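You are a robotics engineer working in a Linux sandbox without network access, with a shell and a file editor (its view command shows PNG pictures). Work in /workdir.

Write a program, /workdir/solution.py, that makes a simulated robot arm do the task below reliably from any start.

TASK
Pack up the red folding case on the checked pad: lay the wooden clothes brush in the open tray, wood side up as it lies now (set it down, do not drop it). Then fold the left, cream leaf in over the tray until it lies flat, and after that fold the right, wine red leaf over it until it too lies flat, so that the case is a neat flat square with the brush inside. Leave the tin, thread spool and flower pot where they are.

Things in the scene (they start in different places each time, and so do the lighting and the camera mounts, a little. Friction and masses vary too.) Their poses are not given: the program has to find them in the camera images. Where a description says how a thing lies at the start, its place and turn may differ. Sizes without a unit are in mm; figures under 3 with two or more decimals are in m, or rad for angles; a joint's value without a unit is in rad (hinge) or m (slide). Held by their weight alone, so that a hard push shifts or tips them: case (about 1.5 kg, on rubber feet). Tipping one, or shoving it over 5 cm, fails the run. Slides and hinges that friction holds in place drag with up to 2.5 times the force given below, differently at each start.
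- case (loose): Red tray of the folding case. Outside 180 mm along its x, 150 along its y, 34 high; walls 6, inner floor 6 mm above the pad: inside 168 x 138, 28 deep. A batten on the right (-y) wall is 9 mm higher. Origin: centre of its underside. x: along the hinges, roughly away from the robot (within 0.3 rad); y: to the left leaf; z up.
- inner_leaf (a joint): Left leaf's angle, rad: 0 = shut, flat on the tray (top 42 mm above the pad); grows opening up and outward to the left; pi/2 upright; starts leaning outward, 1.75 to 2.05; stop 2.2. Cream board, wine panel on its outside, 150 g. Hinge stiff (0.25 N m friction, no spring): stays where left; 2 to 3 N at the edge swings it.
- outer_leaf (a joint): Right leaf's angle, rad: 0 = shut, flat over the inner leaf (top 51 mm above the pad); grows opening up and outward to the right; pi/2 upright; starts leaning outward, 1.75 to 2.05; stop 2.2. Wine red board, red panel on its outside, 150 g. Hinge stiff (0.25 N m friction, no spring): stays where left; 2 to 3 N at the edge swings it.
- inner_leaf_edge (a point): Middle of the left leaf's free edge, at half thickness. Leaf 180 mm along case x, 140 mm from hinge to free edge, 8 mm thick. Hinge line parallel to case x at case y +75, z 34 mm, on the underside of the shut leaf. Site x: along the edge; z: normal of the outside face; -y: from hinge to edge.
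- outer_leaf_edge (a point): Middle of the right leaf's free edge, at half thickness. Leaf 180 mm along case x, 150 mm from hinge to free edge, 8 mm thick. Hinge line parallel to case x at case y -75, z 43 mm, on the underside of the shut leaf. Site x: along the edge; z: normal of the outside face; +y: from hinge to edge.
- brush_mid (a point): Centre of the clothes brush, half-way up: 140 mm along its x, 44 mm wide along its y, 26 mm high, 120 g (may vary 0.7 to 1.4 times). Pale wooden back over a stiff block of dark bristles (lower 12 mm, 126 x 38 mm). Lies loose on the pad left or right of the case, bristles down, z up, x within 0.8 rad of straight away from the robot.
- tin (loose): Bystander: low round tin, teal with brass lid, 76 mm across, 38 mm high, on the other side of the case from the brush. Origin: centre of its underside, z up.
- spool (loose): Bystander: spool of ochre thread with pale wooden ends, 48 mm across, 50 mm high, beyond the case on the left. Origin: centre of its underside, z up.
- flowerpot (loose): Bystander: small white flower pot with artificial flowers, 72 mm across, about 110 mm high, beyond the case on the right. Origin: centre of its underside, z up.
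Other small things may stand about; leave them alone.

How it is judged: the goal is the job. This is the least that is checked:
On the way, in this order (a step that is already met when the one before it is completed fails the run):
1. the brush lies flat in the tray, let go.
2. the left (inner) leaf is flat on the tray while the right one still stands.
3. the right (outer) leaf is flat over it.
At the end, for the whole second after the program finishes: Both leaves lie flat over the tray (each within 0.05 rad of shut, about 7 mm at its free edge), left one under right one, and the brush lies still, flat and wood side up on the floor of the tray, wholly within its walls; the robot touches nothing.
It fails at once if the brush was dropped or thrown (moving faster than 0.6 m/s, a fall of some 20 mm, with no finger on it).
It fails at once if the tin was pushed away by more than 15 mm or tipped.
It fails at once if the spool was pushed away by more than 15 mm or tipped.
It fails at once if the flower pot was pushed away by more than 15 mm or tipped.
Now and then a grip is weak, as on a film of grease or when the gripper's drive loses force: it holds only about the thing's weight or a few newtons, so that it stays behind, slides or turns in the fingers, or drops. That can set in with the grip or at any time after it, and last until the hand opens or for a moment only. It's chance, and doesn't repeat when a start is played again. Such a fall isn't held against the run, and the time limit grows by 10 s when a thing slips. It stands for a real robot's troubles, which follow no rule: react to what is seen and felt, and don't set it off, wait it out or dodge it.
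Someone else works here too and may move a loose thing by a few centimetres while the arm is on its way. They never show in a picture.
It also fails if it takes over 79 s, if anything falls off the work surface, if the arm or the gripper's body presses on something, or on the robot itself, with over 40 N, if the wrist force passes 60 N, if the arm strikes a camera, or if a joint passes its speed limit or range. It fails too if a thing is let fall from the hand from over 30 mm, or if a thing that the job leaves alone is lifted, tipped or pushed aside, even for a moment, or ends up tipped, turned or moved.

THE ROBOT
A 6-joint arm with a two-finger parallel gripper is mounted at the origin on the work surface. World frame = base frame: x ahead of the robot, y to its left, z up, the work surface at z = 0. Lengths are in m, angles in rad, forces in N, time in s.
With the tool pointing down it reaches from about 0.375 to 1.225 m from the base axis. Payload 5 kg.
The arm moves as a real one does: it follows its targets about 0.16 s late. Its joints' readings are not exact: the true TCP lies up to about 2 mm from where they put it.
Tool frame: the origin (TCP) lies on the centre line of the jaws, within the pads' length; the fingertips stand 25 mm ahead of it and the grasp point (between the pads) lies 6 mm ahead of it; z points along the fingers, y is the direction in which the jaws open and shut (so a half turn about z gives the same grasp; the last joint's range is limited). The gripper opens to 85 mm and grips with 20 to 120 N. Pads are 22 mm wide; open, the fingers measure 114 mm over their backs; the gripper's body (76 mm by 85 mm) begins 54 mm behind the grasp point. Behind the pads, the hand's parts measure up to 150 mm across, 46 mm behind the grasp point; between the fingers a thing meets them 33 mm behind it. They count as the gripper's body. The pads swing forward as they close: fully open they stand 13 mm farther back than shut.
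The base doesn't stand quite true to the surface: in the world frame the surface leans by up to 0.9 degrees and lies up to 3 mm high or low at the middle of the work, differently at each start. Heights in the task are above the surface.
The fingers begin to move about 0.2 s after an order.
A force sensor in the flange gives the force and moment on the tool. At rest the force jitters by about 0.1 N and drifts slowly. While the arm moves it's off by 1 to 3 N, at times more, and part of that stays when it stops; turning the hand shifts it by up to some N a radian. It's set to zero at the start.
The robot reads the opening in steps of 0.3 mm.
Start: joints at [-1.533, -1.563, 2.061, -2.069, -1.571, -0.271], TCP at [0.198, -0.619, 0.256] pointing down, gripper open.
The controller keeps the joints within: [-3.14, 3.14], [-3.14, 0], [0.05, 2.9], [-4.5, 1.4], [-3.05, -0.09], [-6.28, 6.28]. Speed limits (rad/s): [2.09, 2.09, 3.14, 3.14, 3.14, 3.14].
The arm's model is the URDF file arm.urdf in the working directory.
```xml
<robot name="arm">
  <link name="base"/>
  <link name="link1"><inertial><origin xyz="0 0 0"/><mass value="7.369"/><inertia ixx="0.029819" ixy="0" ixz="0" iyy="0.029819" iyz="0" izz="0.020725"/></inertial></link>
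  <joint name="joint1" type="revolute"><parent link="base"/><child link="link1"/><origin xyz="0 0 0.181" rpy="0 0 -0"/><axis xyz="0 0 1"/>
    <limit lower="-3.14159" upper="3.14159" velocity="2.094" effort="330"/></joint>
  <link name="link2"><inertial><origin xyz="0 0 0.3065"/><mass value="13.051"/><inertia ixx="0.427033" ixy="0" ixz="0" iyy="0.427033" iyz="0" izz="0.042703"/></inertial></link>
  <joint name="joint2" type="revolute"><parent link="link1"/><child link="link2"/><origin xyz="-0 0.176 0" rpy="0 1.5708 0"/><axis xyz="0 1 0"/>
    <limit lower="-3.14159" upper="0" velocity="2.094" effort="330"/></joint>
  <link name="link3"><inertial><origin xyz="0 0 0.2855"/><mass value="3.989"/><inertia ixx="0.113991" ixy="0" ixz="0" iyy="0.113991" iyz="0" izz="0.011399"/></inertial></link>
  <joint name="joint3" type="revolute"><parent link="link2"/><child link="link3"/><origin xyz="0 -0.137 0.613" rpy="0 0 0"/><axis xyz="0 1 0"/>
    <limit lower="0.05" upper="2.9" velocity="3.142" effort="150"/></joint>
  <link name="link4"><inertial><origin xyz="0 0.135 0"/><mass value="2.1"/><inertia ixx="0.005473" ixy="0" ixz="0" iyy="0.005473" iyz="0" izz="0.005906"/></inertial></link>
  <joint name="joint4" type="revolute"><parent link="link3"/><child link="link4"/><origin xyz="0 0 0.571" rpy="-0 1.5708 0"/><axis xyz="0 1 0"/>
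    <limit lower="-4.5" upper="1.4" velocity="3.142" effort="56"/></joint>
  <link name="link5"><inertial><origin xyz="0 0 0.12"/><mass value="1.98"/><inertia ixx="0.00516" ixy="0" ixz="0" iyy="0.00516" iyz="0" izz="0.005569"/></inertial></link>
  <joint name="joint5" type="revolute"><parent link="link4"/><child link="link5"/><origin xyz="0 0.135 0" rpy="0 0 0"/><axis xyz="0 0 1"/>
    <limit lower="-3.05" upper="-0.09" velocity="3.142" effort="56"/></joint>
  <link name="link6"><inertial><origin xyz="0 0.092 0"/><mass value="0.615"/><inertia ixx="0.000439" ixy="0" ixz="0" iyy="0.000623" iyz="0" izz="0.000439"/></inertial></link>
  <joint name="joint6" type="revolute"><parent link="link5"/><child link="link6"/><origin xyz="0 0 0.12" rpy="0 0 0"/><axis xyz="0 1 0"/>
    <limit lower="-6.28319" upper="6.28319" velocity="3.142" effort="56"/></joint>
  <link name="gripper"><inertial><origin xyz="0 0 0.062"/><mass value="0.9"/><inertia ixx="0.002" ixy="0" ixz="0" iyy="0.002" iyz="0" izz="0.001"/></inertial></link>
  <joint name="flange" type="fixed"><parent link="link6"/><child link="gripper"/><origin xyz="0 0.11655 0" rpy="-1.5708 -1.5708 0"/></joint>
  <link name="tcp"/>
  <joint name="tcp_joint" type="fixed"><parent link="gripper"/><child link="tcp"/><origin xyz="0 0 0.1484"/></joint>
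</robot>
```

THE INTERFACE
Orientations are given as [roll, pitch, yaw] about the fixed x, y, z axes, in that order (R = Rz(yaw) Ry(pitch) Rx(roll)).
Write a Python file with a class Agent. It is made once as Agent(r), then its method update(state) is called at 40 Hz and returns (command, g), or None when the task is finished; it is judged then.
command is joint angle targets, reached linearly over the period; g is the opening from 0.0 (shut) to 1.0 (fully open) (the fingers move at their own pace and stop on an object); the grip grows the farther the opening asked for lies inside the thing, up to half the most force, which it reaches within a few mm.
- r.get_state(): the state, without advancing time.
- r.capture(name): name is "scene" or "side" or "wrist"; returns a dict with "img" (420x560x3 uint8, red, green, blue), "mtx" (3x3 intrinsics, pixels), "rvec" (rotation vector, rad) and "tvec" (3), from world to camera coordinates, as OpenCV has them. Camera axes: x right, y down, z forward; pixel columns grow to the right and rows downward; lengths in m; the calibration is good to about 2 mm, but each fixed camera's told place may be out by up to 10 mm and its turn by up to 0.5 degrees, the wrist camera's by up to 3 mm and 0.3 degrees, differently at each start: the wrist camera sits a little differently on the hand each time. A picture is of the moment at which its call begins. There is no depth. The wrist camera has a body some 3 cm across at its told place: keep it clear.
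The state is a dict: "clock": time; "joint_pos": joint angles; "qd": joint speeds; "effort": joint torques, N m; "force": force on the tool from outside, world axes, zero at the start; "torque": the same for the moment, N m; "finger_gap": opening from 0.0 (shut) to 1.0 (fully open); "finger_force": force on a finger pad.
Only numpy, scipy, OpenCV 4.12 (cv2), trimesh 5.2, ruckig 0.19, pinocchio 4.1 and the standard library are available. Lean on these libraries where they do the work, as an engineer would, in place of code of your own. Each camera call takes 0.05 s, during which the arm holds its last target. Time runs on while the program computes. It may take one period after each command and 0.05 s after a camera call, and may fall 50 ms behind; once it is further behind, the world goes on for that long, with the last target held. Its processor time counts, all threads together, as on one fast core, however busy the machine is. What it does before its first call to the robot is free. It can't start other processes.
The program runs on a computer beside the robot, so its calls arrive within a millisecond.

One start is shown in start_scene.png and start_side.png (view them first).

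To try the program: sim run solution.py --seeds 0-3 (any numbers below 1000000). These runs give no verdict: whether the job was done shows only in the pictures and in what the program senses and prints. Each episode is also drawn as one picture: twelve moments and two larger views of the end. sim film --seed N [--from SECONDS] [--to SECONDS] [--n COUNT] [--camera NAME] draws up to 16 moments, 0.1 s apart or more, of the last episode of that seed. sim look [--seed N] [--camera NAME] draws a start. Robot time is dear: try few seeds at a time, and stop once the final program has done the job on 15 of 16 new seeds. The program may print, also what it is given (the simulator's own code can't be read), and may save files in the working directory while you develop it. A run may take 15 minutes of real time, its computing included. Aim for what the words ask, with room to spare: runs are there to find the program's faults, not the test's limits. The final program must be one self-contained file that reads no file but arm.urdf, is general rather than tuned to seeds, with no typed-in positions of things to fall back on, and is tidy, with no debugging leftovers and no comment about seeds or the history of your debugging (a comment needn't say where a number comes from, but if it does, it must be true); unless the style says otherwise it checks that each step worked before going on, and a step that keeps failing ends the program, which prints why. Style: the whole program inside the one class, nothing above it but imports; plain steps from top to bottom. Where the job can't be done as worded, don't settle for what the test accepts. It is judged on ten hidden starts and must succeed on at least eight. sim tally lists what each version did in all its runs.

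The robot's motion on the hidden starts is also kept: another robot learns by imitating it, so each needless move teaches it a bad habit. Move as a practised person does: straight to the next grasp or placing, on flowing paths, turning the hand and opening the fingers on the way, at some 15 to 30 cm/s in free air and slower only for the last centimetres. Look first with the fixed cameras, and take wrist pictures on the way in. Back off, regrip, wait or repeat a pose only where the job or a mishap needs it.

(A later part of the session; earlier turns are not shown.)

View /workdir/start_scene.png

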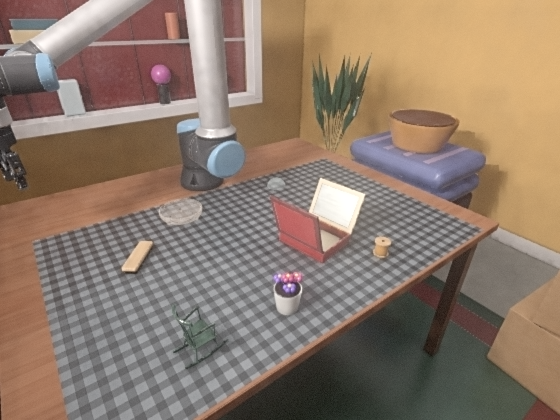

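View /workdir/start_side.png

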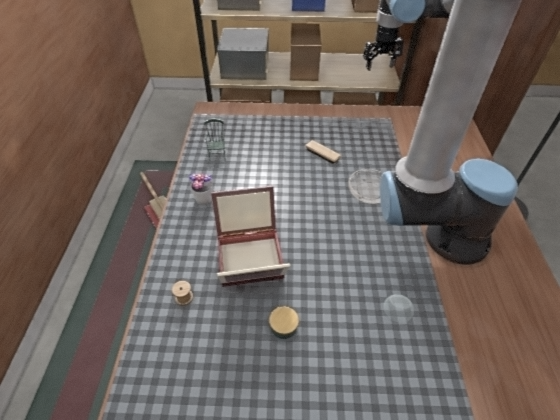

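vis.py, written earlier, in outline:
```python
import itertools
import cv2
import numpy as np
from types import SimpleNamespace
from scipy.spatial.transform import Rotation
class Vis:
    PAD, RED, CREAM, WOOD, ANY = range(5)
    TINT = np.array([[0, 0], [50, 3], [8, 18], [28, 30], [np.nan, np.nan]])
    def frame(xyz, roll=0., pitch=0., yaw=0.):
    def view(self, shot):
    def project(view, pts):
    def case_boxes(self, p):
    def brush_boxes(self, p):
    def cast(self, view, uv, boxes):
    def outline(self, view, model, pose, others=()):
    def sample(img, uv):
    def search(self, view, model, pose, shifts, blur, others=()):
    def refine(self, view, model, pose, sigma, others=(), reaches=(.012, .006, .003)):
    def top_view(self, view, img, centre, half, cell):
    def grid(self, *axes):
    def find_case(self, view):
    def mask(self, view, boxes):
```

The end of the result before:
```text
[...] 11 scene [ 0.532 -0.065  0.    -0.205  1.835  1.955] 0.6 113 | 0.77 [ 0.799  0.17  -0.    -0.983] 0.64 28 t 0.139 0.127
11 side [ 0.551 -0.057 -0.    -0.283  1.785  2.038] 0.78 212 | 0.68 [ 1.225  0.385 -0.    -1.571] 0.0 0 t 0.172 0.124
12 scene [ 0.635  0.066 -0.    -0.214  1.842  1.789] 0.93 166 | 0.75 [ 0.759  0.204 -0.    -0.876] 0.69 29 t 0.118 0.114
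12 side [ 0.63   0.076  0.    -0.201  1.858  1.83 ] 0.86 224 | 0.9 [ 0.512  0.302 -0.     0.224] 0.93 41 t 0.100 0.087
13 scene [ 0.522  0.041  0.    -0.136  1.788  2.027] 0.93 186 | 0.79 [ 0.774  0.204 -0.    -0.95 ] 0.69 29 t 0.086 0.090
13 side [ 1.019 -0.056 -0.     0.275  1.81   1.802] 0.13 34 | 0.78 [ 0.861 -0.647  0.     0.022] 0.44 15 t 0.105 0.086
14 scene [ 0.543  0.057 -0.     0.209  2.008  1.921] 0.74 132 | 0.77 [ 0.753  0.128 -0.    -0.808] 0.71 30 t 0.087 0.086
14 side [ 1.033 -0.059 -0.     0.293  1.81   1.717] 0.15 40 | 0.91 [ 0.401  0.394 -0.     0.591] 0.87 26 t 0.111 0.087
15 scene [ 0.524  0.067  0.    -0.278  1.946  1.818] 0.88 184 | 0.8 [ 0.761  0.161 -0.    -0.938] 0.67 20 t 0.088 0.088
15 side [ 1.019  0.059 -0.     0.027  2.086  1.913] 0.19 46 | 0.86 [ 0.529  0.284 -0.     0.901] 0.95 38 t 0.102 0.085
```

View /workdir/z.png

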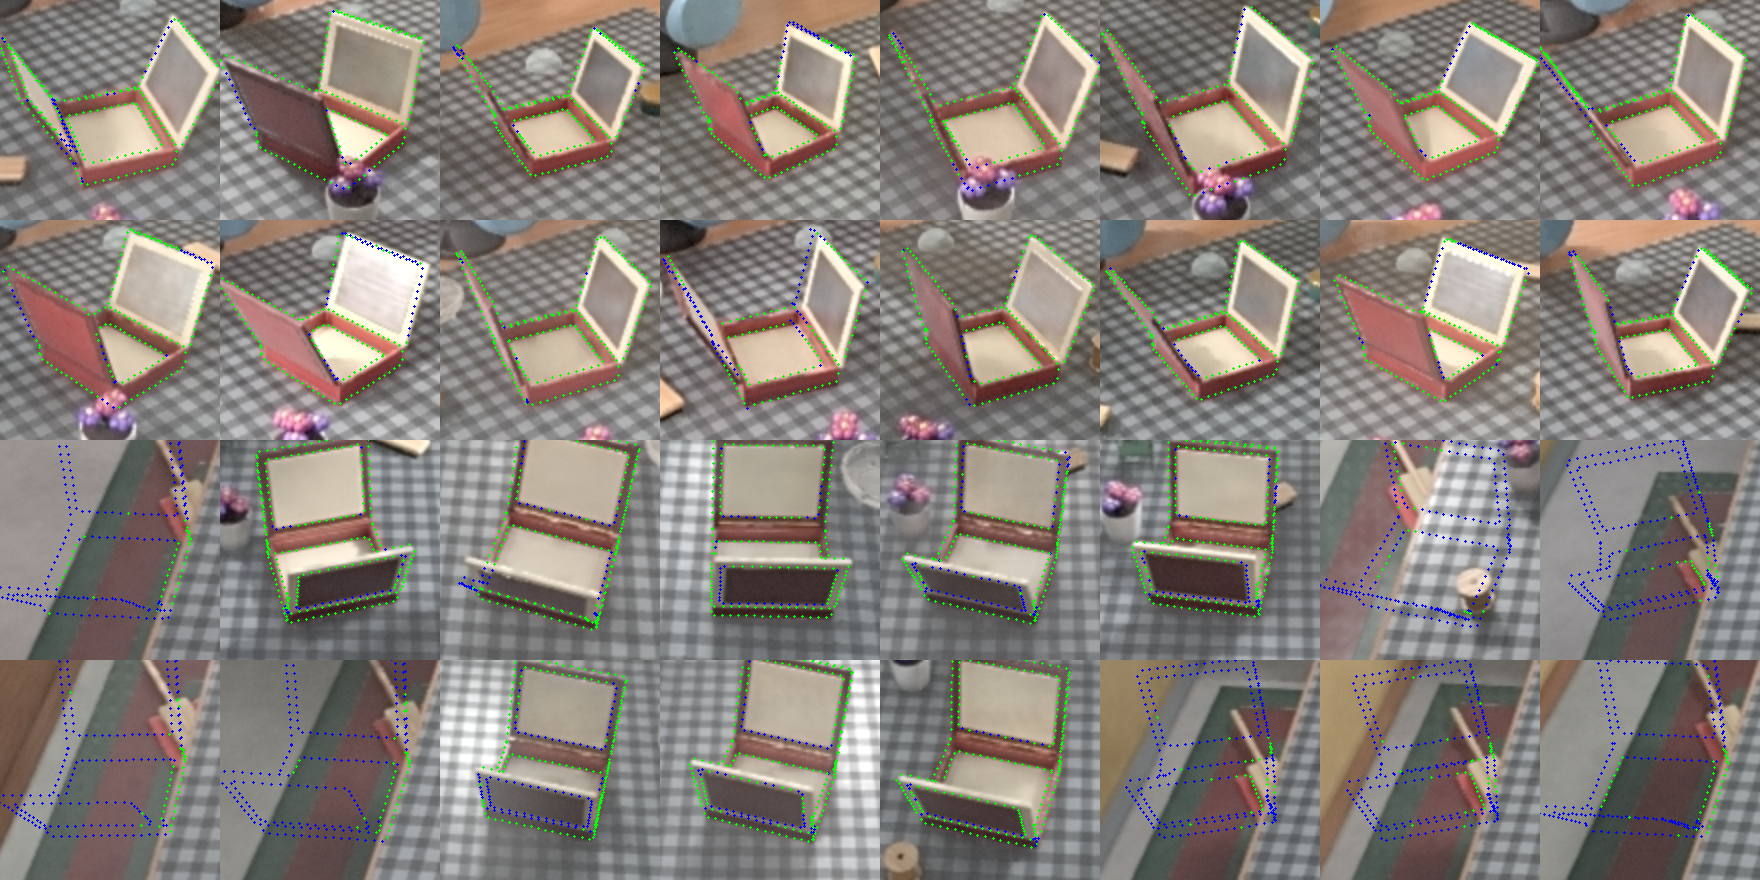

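```bash
cd /workdir; cat > probe.py <<'E'
import numpy as np, pickle, pinocchio as pin, cv2
from scipy.spatial.transform import Rotation as Ro
class Agent:
    def __init__(s, r):
        s.r=r; s.m=pin.buildModelFromUrdf('arm.urdf'); s.d=s.m.createData(); s.f=s.m.getFrameId('tcp'); s.gen=None; s.log=[]; s.shots=[]
    def fk(s,q):
        pin.framesForwardKinematics(s.m,s.d,q); return s.d.oMf[s.f].homogeneous.copy()
    def ik(s,p):
        R=(Ro.from_rotvec([p[3],p[4],0])*Ro.from_euler('xyz',[np.pi,0,p[5]])).as_matrix()
        for _ in range(3):
            T=s.fk(s.q); e=np.r_[p[:3]-.025*R[:,2]-T[:3,3],pin.log3(R@T[:3,:3].T)]
            s.q=s.q+np.linalg.solve(pin.computeFrameJacobian(s.m,s.d,s.q,s.f,pin.LOCAL_WORLD_ALIGNED),e)
        return s.q
    def update(s,st):
        s.st=st
        if s.gen is None: s.gen=s.run()
        c=next(s.gen,None)
        if c is not None: s.log.append((st,c))
        else: pickle.dump((s.log,s.shots),open('/workdir/data/probe.pkl','wb'))
        return c
    def cmd(s):
        t=s.st['clock']-np.linspace(0,.5,21); w=np.hanning(23)[1:-1]; w/=w.sum()
        P=np.array(s.P); p=np.array([w@np.interp(t,s.T,P[:,i]) for i in range(7)])
        return s.ik(p),p[6]
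    def go(s,p,v,wait=0):
        p=np.array(p,float); d=p-s.P[-1]
        if s.T[-1]<s.st['clock']: s.T.append(s.st['clock']); s.P.append(s.P[-1])
        s.T.append(s.T[-1]+max(np.linalg.norm(d[:3])/v,np.linalg.norm(d[3:6])/1.2,.05)); s.P.append(p)
        while s.st['clock']<s.T[-1]+wait: yield s.cmd()
    def snap(s,n='wrist'):
        c=s.r.capture(n); c['st']=s.st; c['name']=n; s.shots.append(c)
    def run(s):
        s.q=s.st['joint_pos'].copy(); T=s.fk(s.q); print(T.round(3))
        s.snap(); c=s.shots[0]; R=cv2.Rodrigues(np.array(c['rvec']))[0]; print('cam in tool',T[:3,:3].T@(-R.T@np.ravel(c['tvec'])-T[:3,3]))
        y0=np.arctan2(T[1,0],T[0,0]); print('yaw',y0)
        s.T=[s.st['clock']]; s.P=[np.r_[T[:3,3]+.025*T[:3,2],0,0,y0,1]]
        o=y0+1.262
        yield from s.go([.35,-.52,.23,0,0,o-.7,1],.28,-.1); s.snap()
        yield from s.go([.506,-.417,.2,0,0,o-.153,1],.28,-.1); s.snap()
        yield from s.go([.506,-.417,.1,0,0,o-.153,1],.2,-.1); s.snap()
        yield from s.go([.506,-.417,.06,0,0,o-.153,1],.15,.7); s.snap()
        yield from s.go([.506,-.417,.06,0,0,o-.153,.52],.15,1.); s.snap()
        yield from s.go([.506,-.3,.25,0,0,o-.2,.52],.28,-.1); s.snap()
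        yield from s.go([.49,-.1,.25,0,0,o-.22,.52],.28,-.1); s.snap()
        yield from s.go([.487,.086,.25,0,0,o-.22,.52],.28,-.1); s.snap()
        yield from s.go([.487,.086,.25,0,0,o-.22,0],.28,.9); s.snap(); s.snap('scene'); s.snap('side')
        yield from s.go([.52,.24,.23,-.55,.12,o-.22+1.571,0],.28,.7); s.snap(); s.snap('scene'); s.snap('side')
E
sim run probe.py --seeds 2; python - <<'E'
import pickle,numpy as np,cv2
np.set_printoptions(precision=3,suppress=True,linewidth=200)
log,shots=pickle.load(open('data/probe.pkl','rb'))
for st,c in log[10:75]: print(round(st['clock'],3),c[0][0].round(4),st['joint_pos'][0].round(4),st['qd'][0].round(3),st['force'])
ims=[s['img'][...,::-1] for s in shots[1:13]]
cv2.imwrite('z.png',np.vstack([np.hstack(ims[i*3:i*3+3]) for i in range(4)]))
E
```

View /workdir/z.png

```text
seed 2: ran (10.55 s)
  peaks (forces smoothed over 0.04 s; joint_speed as a share of its limit): {'wrist_N': 2.8, 'joint_speed': 0.3}; upsets: ['brush was moved 19 mm at 1.8 s']
  printed:
    [[ 0.304 -0.953 -0.     0.198]
     [-0.953 -0.304 -0.    -0.619]
     [ 0.     0.    -1.     0.256]
     [ 0.     0.     0.     1.   ]]
    cam in tool [ 0.06551672  0.01762896 -0.11795982]
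    yaw -1.2619903129954537
seed 2 drawn, picture: /workdir/pics/film_17_2.png
1 run
0.3 -1.5057 -1.5294 0.06 [-1.029 -0.684 -0.233]
0.325 -1.4986 -1.5275 0.089 [-1.147 -0.708 -0.102]
0.35 -1.4908 -1.525 0.113 [-1.632 -1.215 -0.249]
0.375 -1.4822 -1.5219 0.137 [-1.522 -0.737 -1.028]
0.4 -1.4731 -1.518 0.169 [-1.67  -0.844 -0.539]
0.425 -1.4635 -1.5133 0.201 [-1.878 -1.301 -0.898]
0.45 -1.4535 -1.508 0.231 [-0.871 -1.214 -0.723]
0.475 -1.4434 -1.5018 0.262 [-0.556  0.036 -0.523]
0.5 -1.433 -1.495 0.287 [-1.055 -1.133 -0.149]
0.525 -1.4226 -1.4874 0.313 [-0.866 -1.022 -0.083]
0.55 -1.4122 -1.4793 0.334 [-0.407  0.243  0.7  ]
0.625 -1.3803 -1.4532 0.32 [1.362 1.868 0.586]
0.65 -1.3696 -1.4459 0.274 [0.138 1.749 0.198]
0.675 -1.3588 -1.4389 0.293 [-2.362 -0.238 -0.588]
0.7 -1.348 -1.4303 0.391 [-1.934 -1.405  0.445]
0.725 -1.3371 -1.4197 0.446 [-1.423 -1.194  0.536]
0.75 -1.3261 -1.4083 0.466 [ 0.186 -0.619 -0.432]
0.775 -1.3152 -1.3967 0.471 [ 0.001 -0.648  0.737]
0.8 -1.3041 -1.3849 0.468 [-0.266  0.368  1.713]
0.825 -1.2931 -1.3733 0.462 [0.873 0.593 1.25 ]
0.85 -1.282 -1.3618 0.459 [0.4   0.473 0.253]
0.875 -1.2709 -1.3504 0.455 [1.92  0.078 0.67 ]
0.9 -1.2598 -1.3391 0.455 [ 0.789 -0.453  0.633]
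0.925 -1.2486 -1.3279 0.449 [-0.128  0.368  0.933]
0.95 -1.2375 -1.3167 0.448 [-0.03   0.747  0.608]
0.975 -1.2263 -1.3055 0.446 [-0.001  0.952  2.141]
1.0 -1.2151 -1.2943 0.445 [0.004 1.34  1.272]
1.025 -1.2039 -1.2832 0.445 [0.328 0.614 1.16 ]
1.05 -1.1927 -1.2721 0.446 [0.263 0.151 0.478]
1.075 -1.1815 -1.2609 0.445 [-0.129 -0.199  0.723]
1.1 -1.1703 -1.2498 0.449 [0.313 0.456 0.648]
1.125 -1.159 -1.2386 0.447 [0.079 0.716 0.655]
1.15 -1.1478 -1.2274 0.447 [-0.318 -0.     1.743]
1.175 -1.1365 -1.2163 0.448 [-1.061  0.264 -0.1  ]
1.2 -1.1253 -1.2051 0.445 [-1.141  0.739 -0.058]
1.225 -1.114 -1.1939 0.448 [-0.993 -0.189  0.488]
1.25 -1.1028 -1.1827 0.451 [-0.196  0.473 -0.631]
1.325 -1.0691 -1.1501 0.383 [ 1.725  1.37  -1.118]
1.35 -1.0579 -1.1413 0.325 [ 0.074  1.757 -1.418]
1.375 -1.0469 -1.1332 0.337 [-2.285 -0.817 -0.769]
1.4 -1.036 -1.1235 0.435 [-1.791 -1.85  -0.845]
1.425 -1.0254 -1.1119 0.485 [-0.847 -0.805 -1.122]
1.45 -1.0153 -1.0996 0.497 [-0.156  1.332 -1.322]
1.475 -1.0057 -1.0871 0.498 [ 0.694  1.475 -1.789]
1.5 -0.9969 -1.0748 0.488 [ 1.09   0.665 -0.974]
1.525 -0.989 -1.0629 0.472 [ 1.147  1.911 -1.448]
1.55 -0.9819 -1.0513 0.454 [ 0.789  2.309 -0.607]
1.575 -0.9759 -1.0402 0.433 [0.027 2.83  0.653]
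1.6 -0.9709 -1.0297 0.412 [0.814 2.952 0.015]
1.625 -0.9668 -1.0197 0.386 [ 0.889  1.509 -0.52 ]
1.65 -0.9637 -1.0105 0.352 [0.526 2.201 0.572]
1.675 -0.9614 -1.0021 0.32 [1.001 2.332 0.463]
1.7 -0.9599 -0.9944 0.285 [0.991 1.743 0.269]
1.725 -0.9588 -0.9877 0.253 [1.041 1.439 0.004]
1.75 -0.9583 -0.9817 0.219 [0.85  1.422 0.514]
1.825 -0.9579 -0.969 0.119 [ 1.457  2.361 -1.478]
1.85 -0.9579 -0.9664 0.094 [ 0.566  2.492 -1.292]
1.875 -0.9579 -0.9643 0.077 [-0.176  1.957  1.839]
1.9 -0.9579 -0.9627 0.058 [0.021 1.889 4.688]
1.925 -0.9579 -0.9614 0.046 [-0.82   1.413  2.183]
1.95 -0.9579 -0.9604 0.033 [-0.986  1.861  0.823]
1.975 -0.9579 -0.9597 0.022 [-0.664  2.395 -0.626]
2.0 -0.9579 -0.9592 0.017 [-1.074  2.775 -0.359]
2.025 -0.9579 -0.9589 0.011 [-0.477  2.632 -0.226]
2.05 -0.9579 -0.9586 0.01 [0.253 1.123 0.11 ]
```

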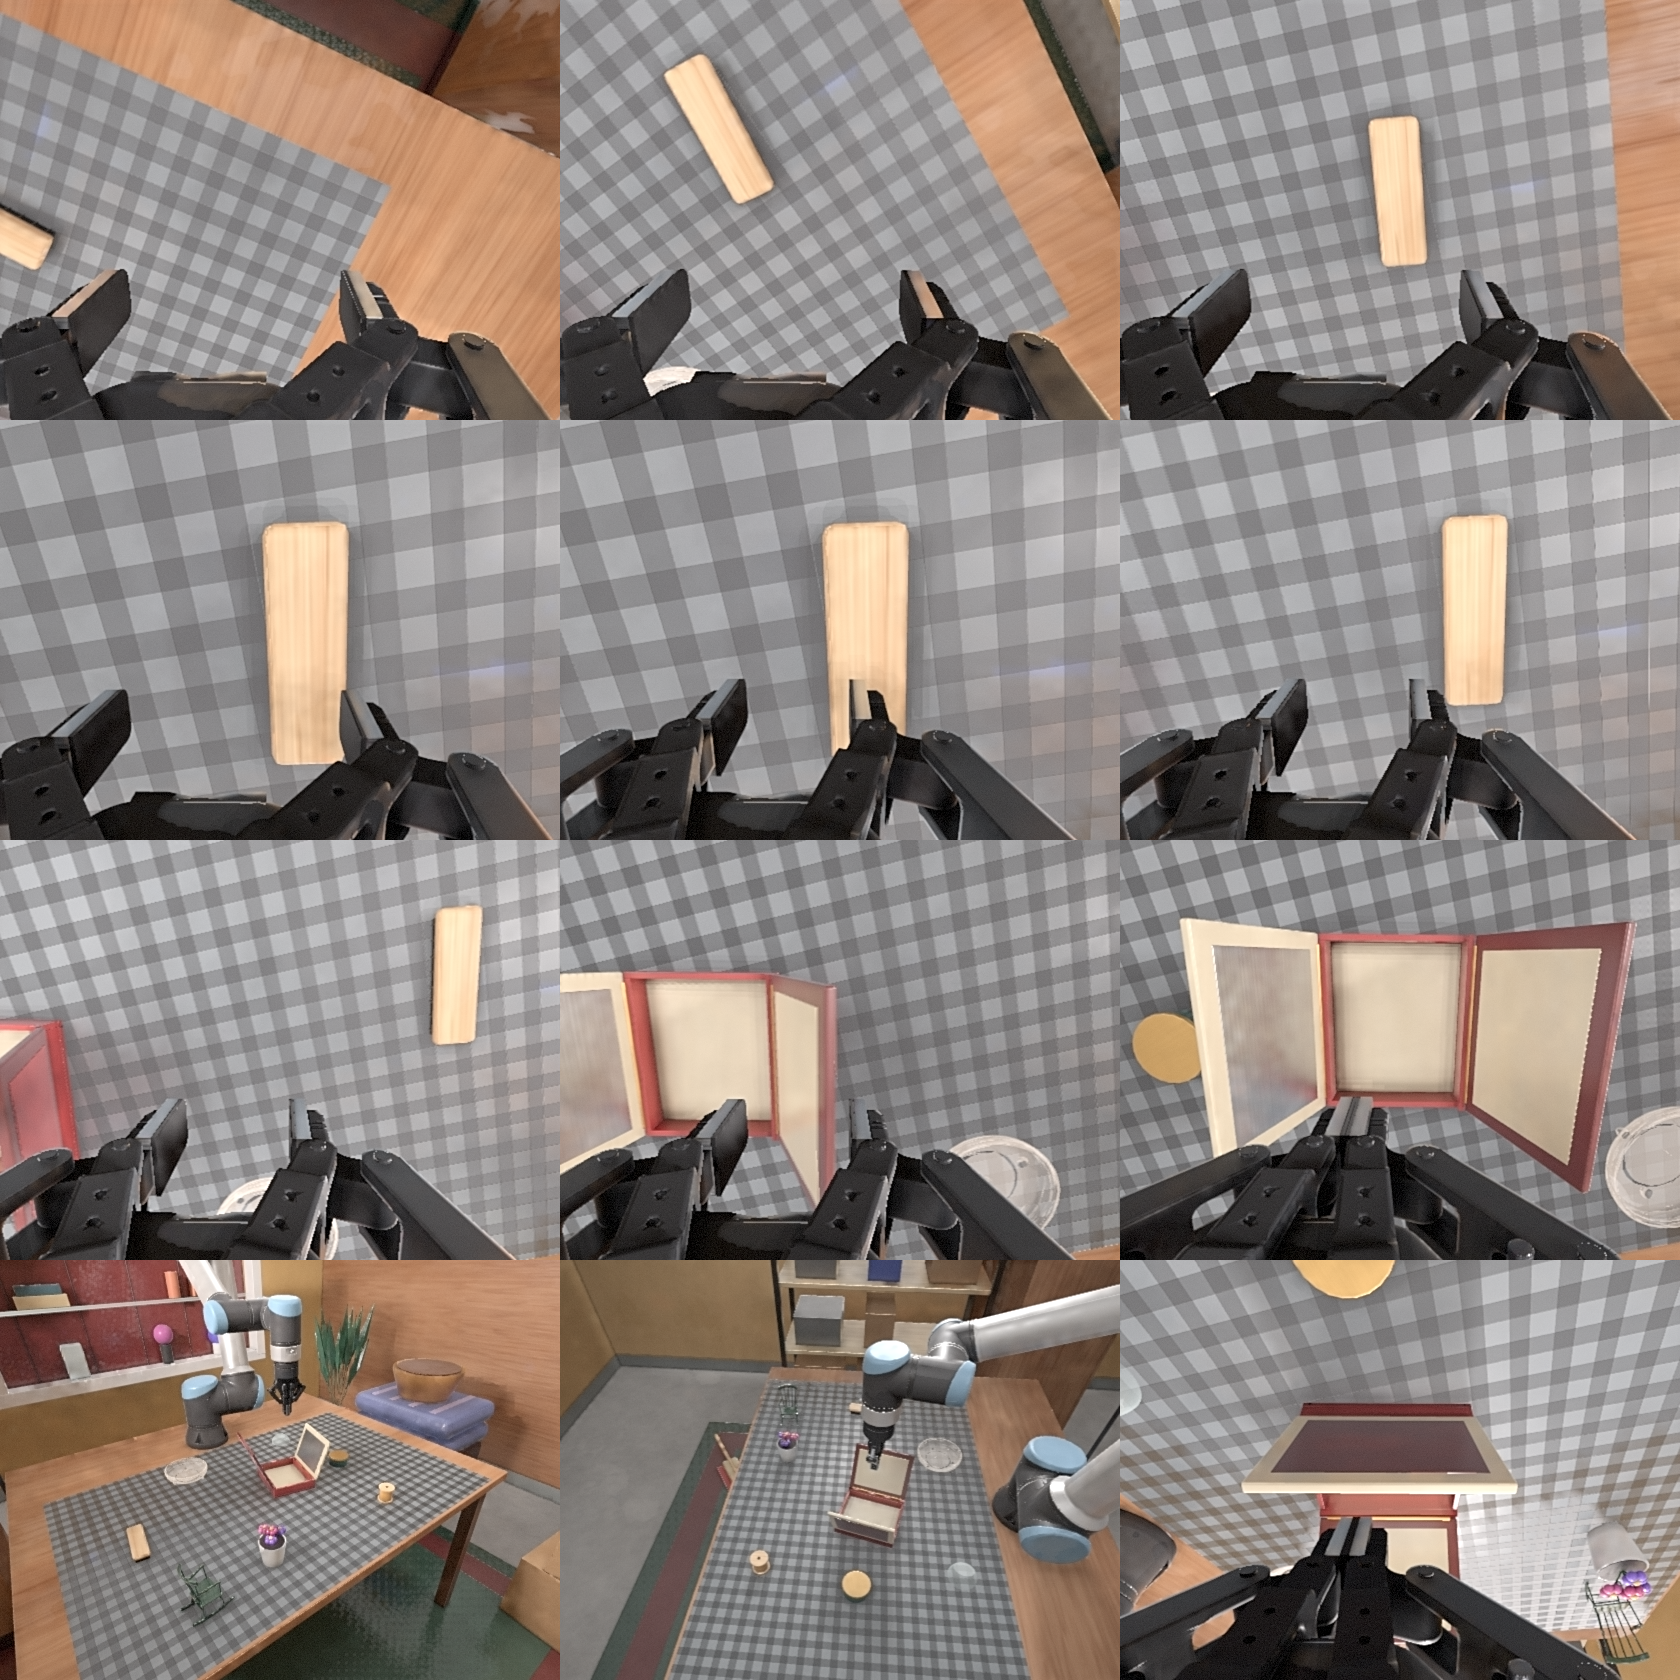

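```bash
cd /workdir; cat > t2.py <<'E'
import pickle,numpy as np,cv2,time
from vis import Vis
cv2.setNumThreads(1)
np.set_printoptions(precision=4,suppress=True,linewidth=200)
V=Vis()
log,shots=pickle.load(open('data/probe.pkl','rb'))
ims=[]
def draw(s):
    im=cv2.resize(s['img'][...,::-1],None,fx=1.5,fy=1.5)
    for (u,g) in zip(*V.dbg): cv2.circle(im,tuple(int(x) for x in u*1.5+.5),1,(0,160,0) if g else (255,0,0),-1)
    ims.append(im)
for k in (2,3,4,5,6,7):
    v=V.view(shots[k]);t=time.time(); s,b=V.find_brush(v,np.array([.506,-.417,0]),.17,[]); t1=time.time()
    b,q,n=V.refine(v,V.brush_boxes,b,np.array([.03,.03,.01,.2])); print(k,s,b,q,n,t1-t,time.time()-t1)
    if k==4: draw(shots[k])
for k in (8,9,12):
    v=V.view(shots[k]);t=time.time()
    p=np.array([.487,.086,0,-.22,1.96,1.96]); sp=np.arange(-.04,.041,.008)
    s,p=V.search(v,V.case_boxes,p,V.grid(sp,sp,0,[-.1,0,.1],0,0),.008);t1=time.time()
    p,q,n=V.refine(v,V.case_boxes,p,np.array([.03,.03,.01,.2,.2,.2])); print(k,s,p,q,n,t1-t,time.time()-t1); draw(shots[k])
    if k in(9,12):
        B=V.case_boxes(p); rect=[]
        for T,z,y0 in ((B[5][0],0 if k==9 else .008,-.15),(B[8][0],0,-.01)):
            x,y=np.meshgrid(np.arange(-.1,.1,.00025),np.arange(y0,y0+.17,.00025))
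            P=np.stack([x,y,x*0+z],-1)@T[:3,:3].T+T[:3,3]
            im=cv2.remap(shots[k]['img'][...,::-1].copy(),V.project(v,P).astype(np.float32),None,cv2.INTER_LINEAR)
            im[::40,::4]=(0,255,0); im[::4,::40]=(0,255,0); rect.append(im)
        cv2.imwrite(f'r{k}.png',np.hstack(rect))
cv2.imwrite('z.png',np.vstack([np.hstack(ims[:2]),np.hstack(ims[2:])]))
cv2.imwrite('r.png',np.vstack([cv2.imread('r9.png'),cv2.imread('r12.png')]))
E
OMP_NUM_THREADS=1 python t2.py
```

View /workdir/z.png

View /workdir/r.png

```text
2 0.88503224 [ 0.4863 -0.437  -0.0096 -0.1189] 0.9 27 0.02141094207763672 0.0049533843994140625
3 0.8801296 [ 0.4876 -0.4413 -0.0063 -0.1196] 1.0 28 0.01589488983154297 0.0038068294525146484
4 0.8785304 [ 0.5042 -0.4495 -0.0079 -0.1186] 0.8928571428571429 25 0.014781951904296875 0.003606081008911133
5 0.72020787 [ 0.5153 -0.4508 -0.0076 -0.1188] 0.7142857142857143 20 0.015022039413452148 0.003894805908203125
6 0.89103436 [ 0.5043 -0.4502 -0.0082 -0.1195] 0.9666666666666667 29 0.01558375358581543 0.0038046836853027344
7 0.8960424 [ 0.5048 -0.4531 -0.0083 -0.141 ] 0.6666666666666666 20 0.015140771865844727 0.003841876983642578
8 0.8472253 [ 0.479   0.0766 -0.0019 -0.2304  2.1066  1.9739] 0.7952380952380952 167 0.009807586669921875 0.009450435638427734
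9 0.8073246 [ 0.4824  0.0748 -0.001  -0.2301  1.9359  1.9755] 0.8333333333333334 190 0.009385108947753906 0.009118318557739258
12 0.502017 [ 0.4851  0.0701  0.0018 -0.2329  1.9293  1.993 ] 0.49099099099099097 109 0.008878946304321289 0.009790420532226562
```

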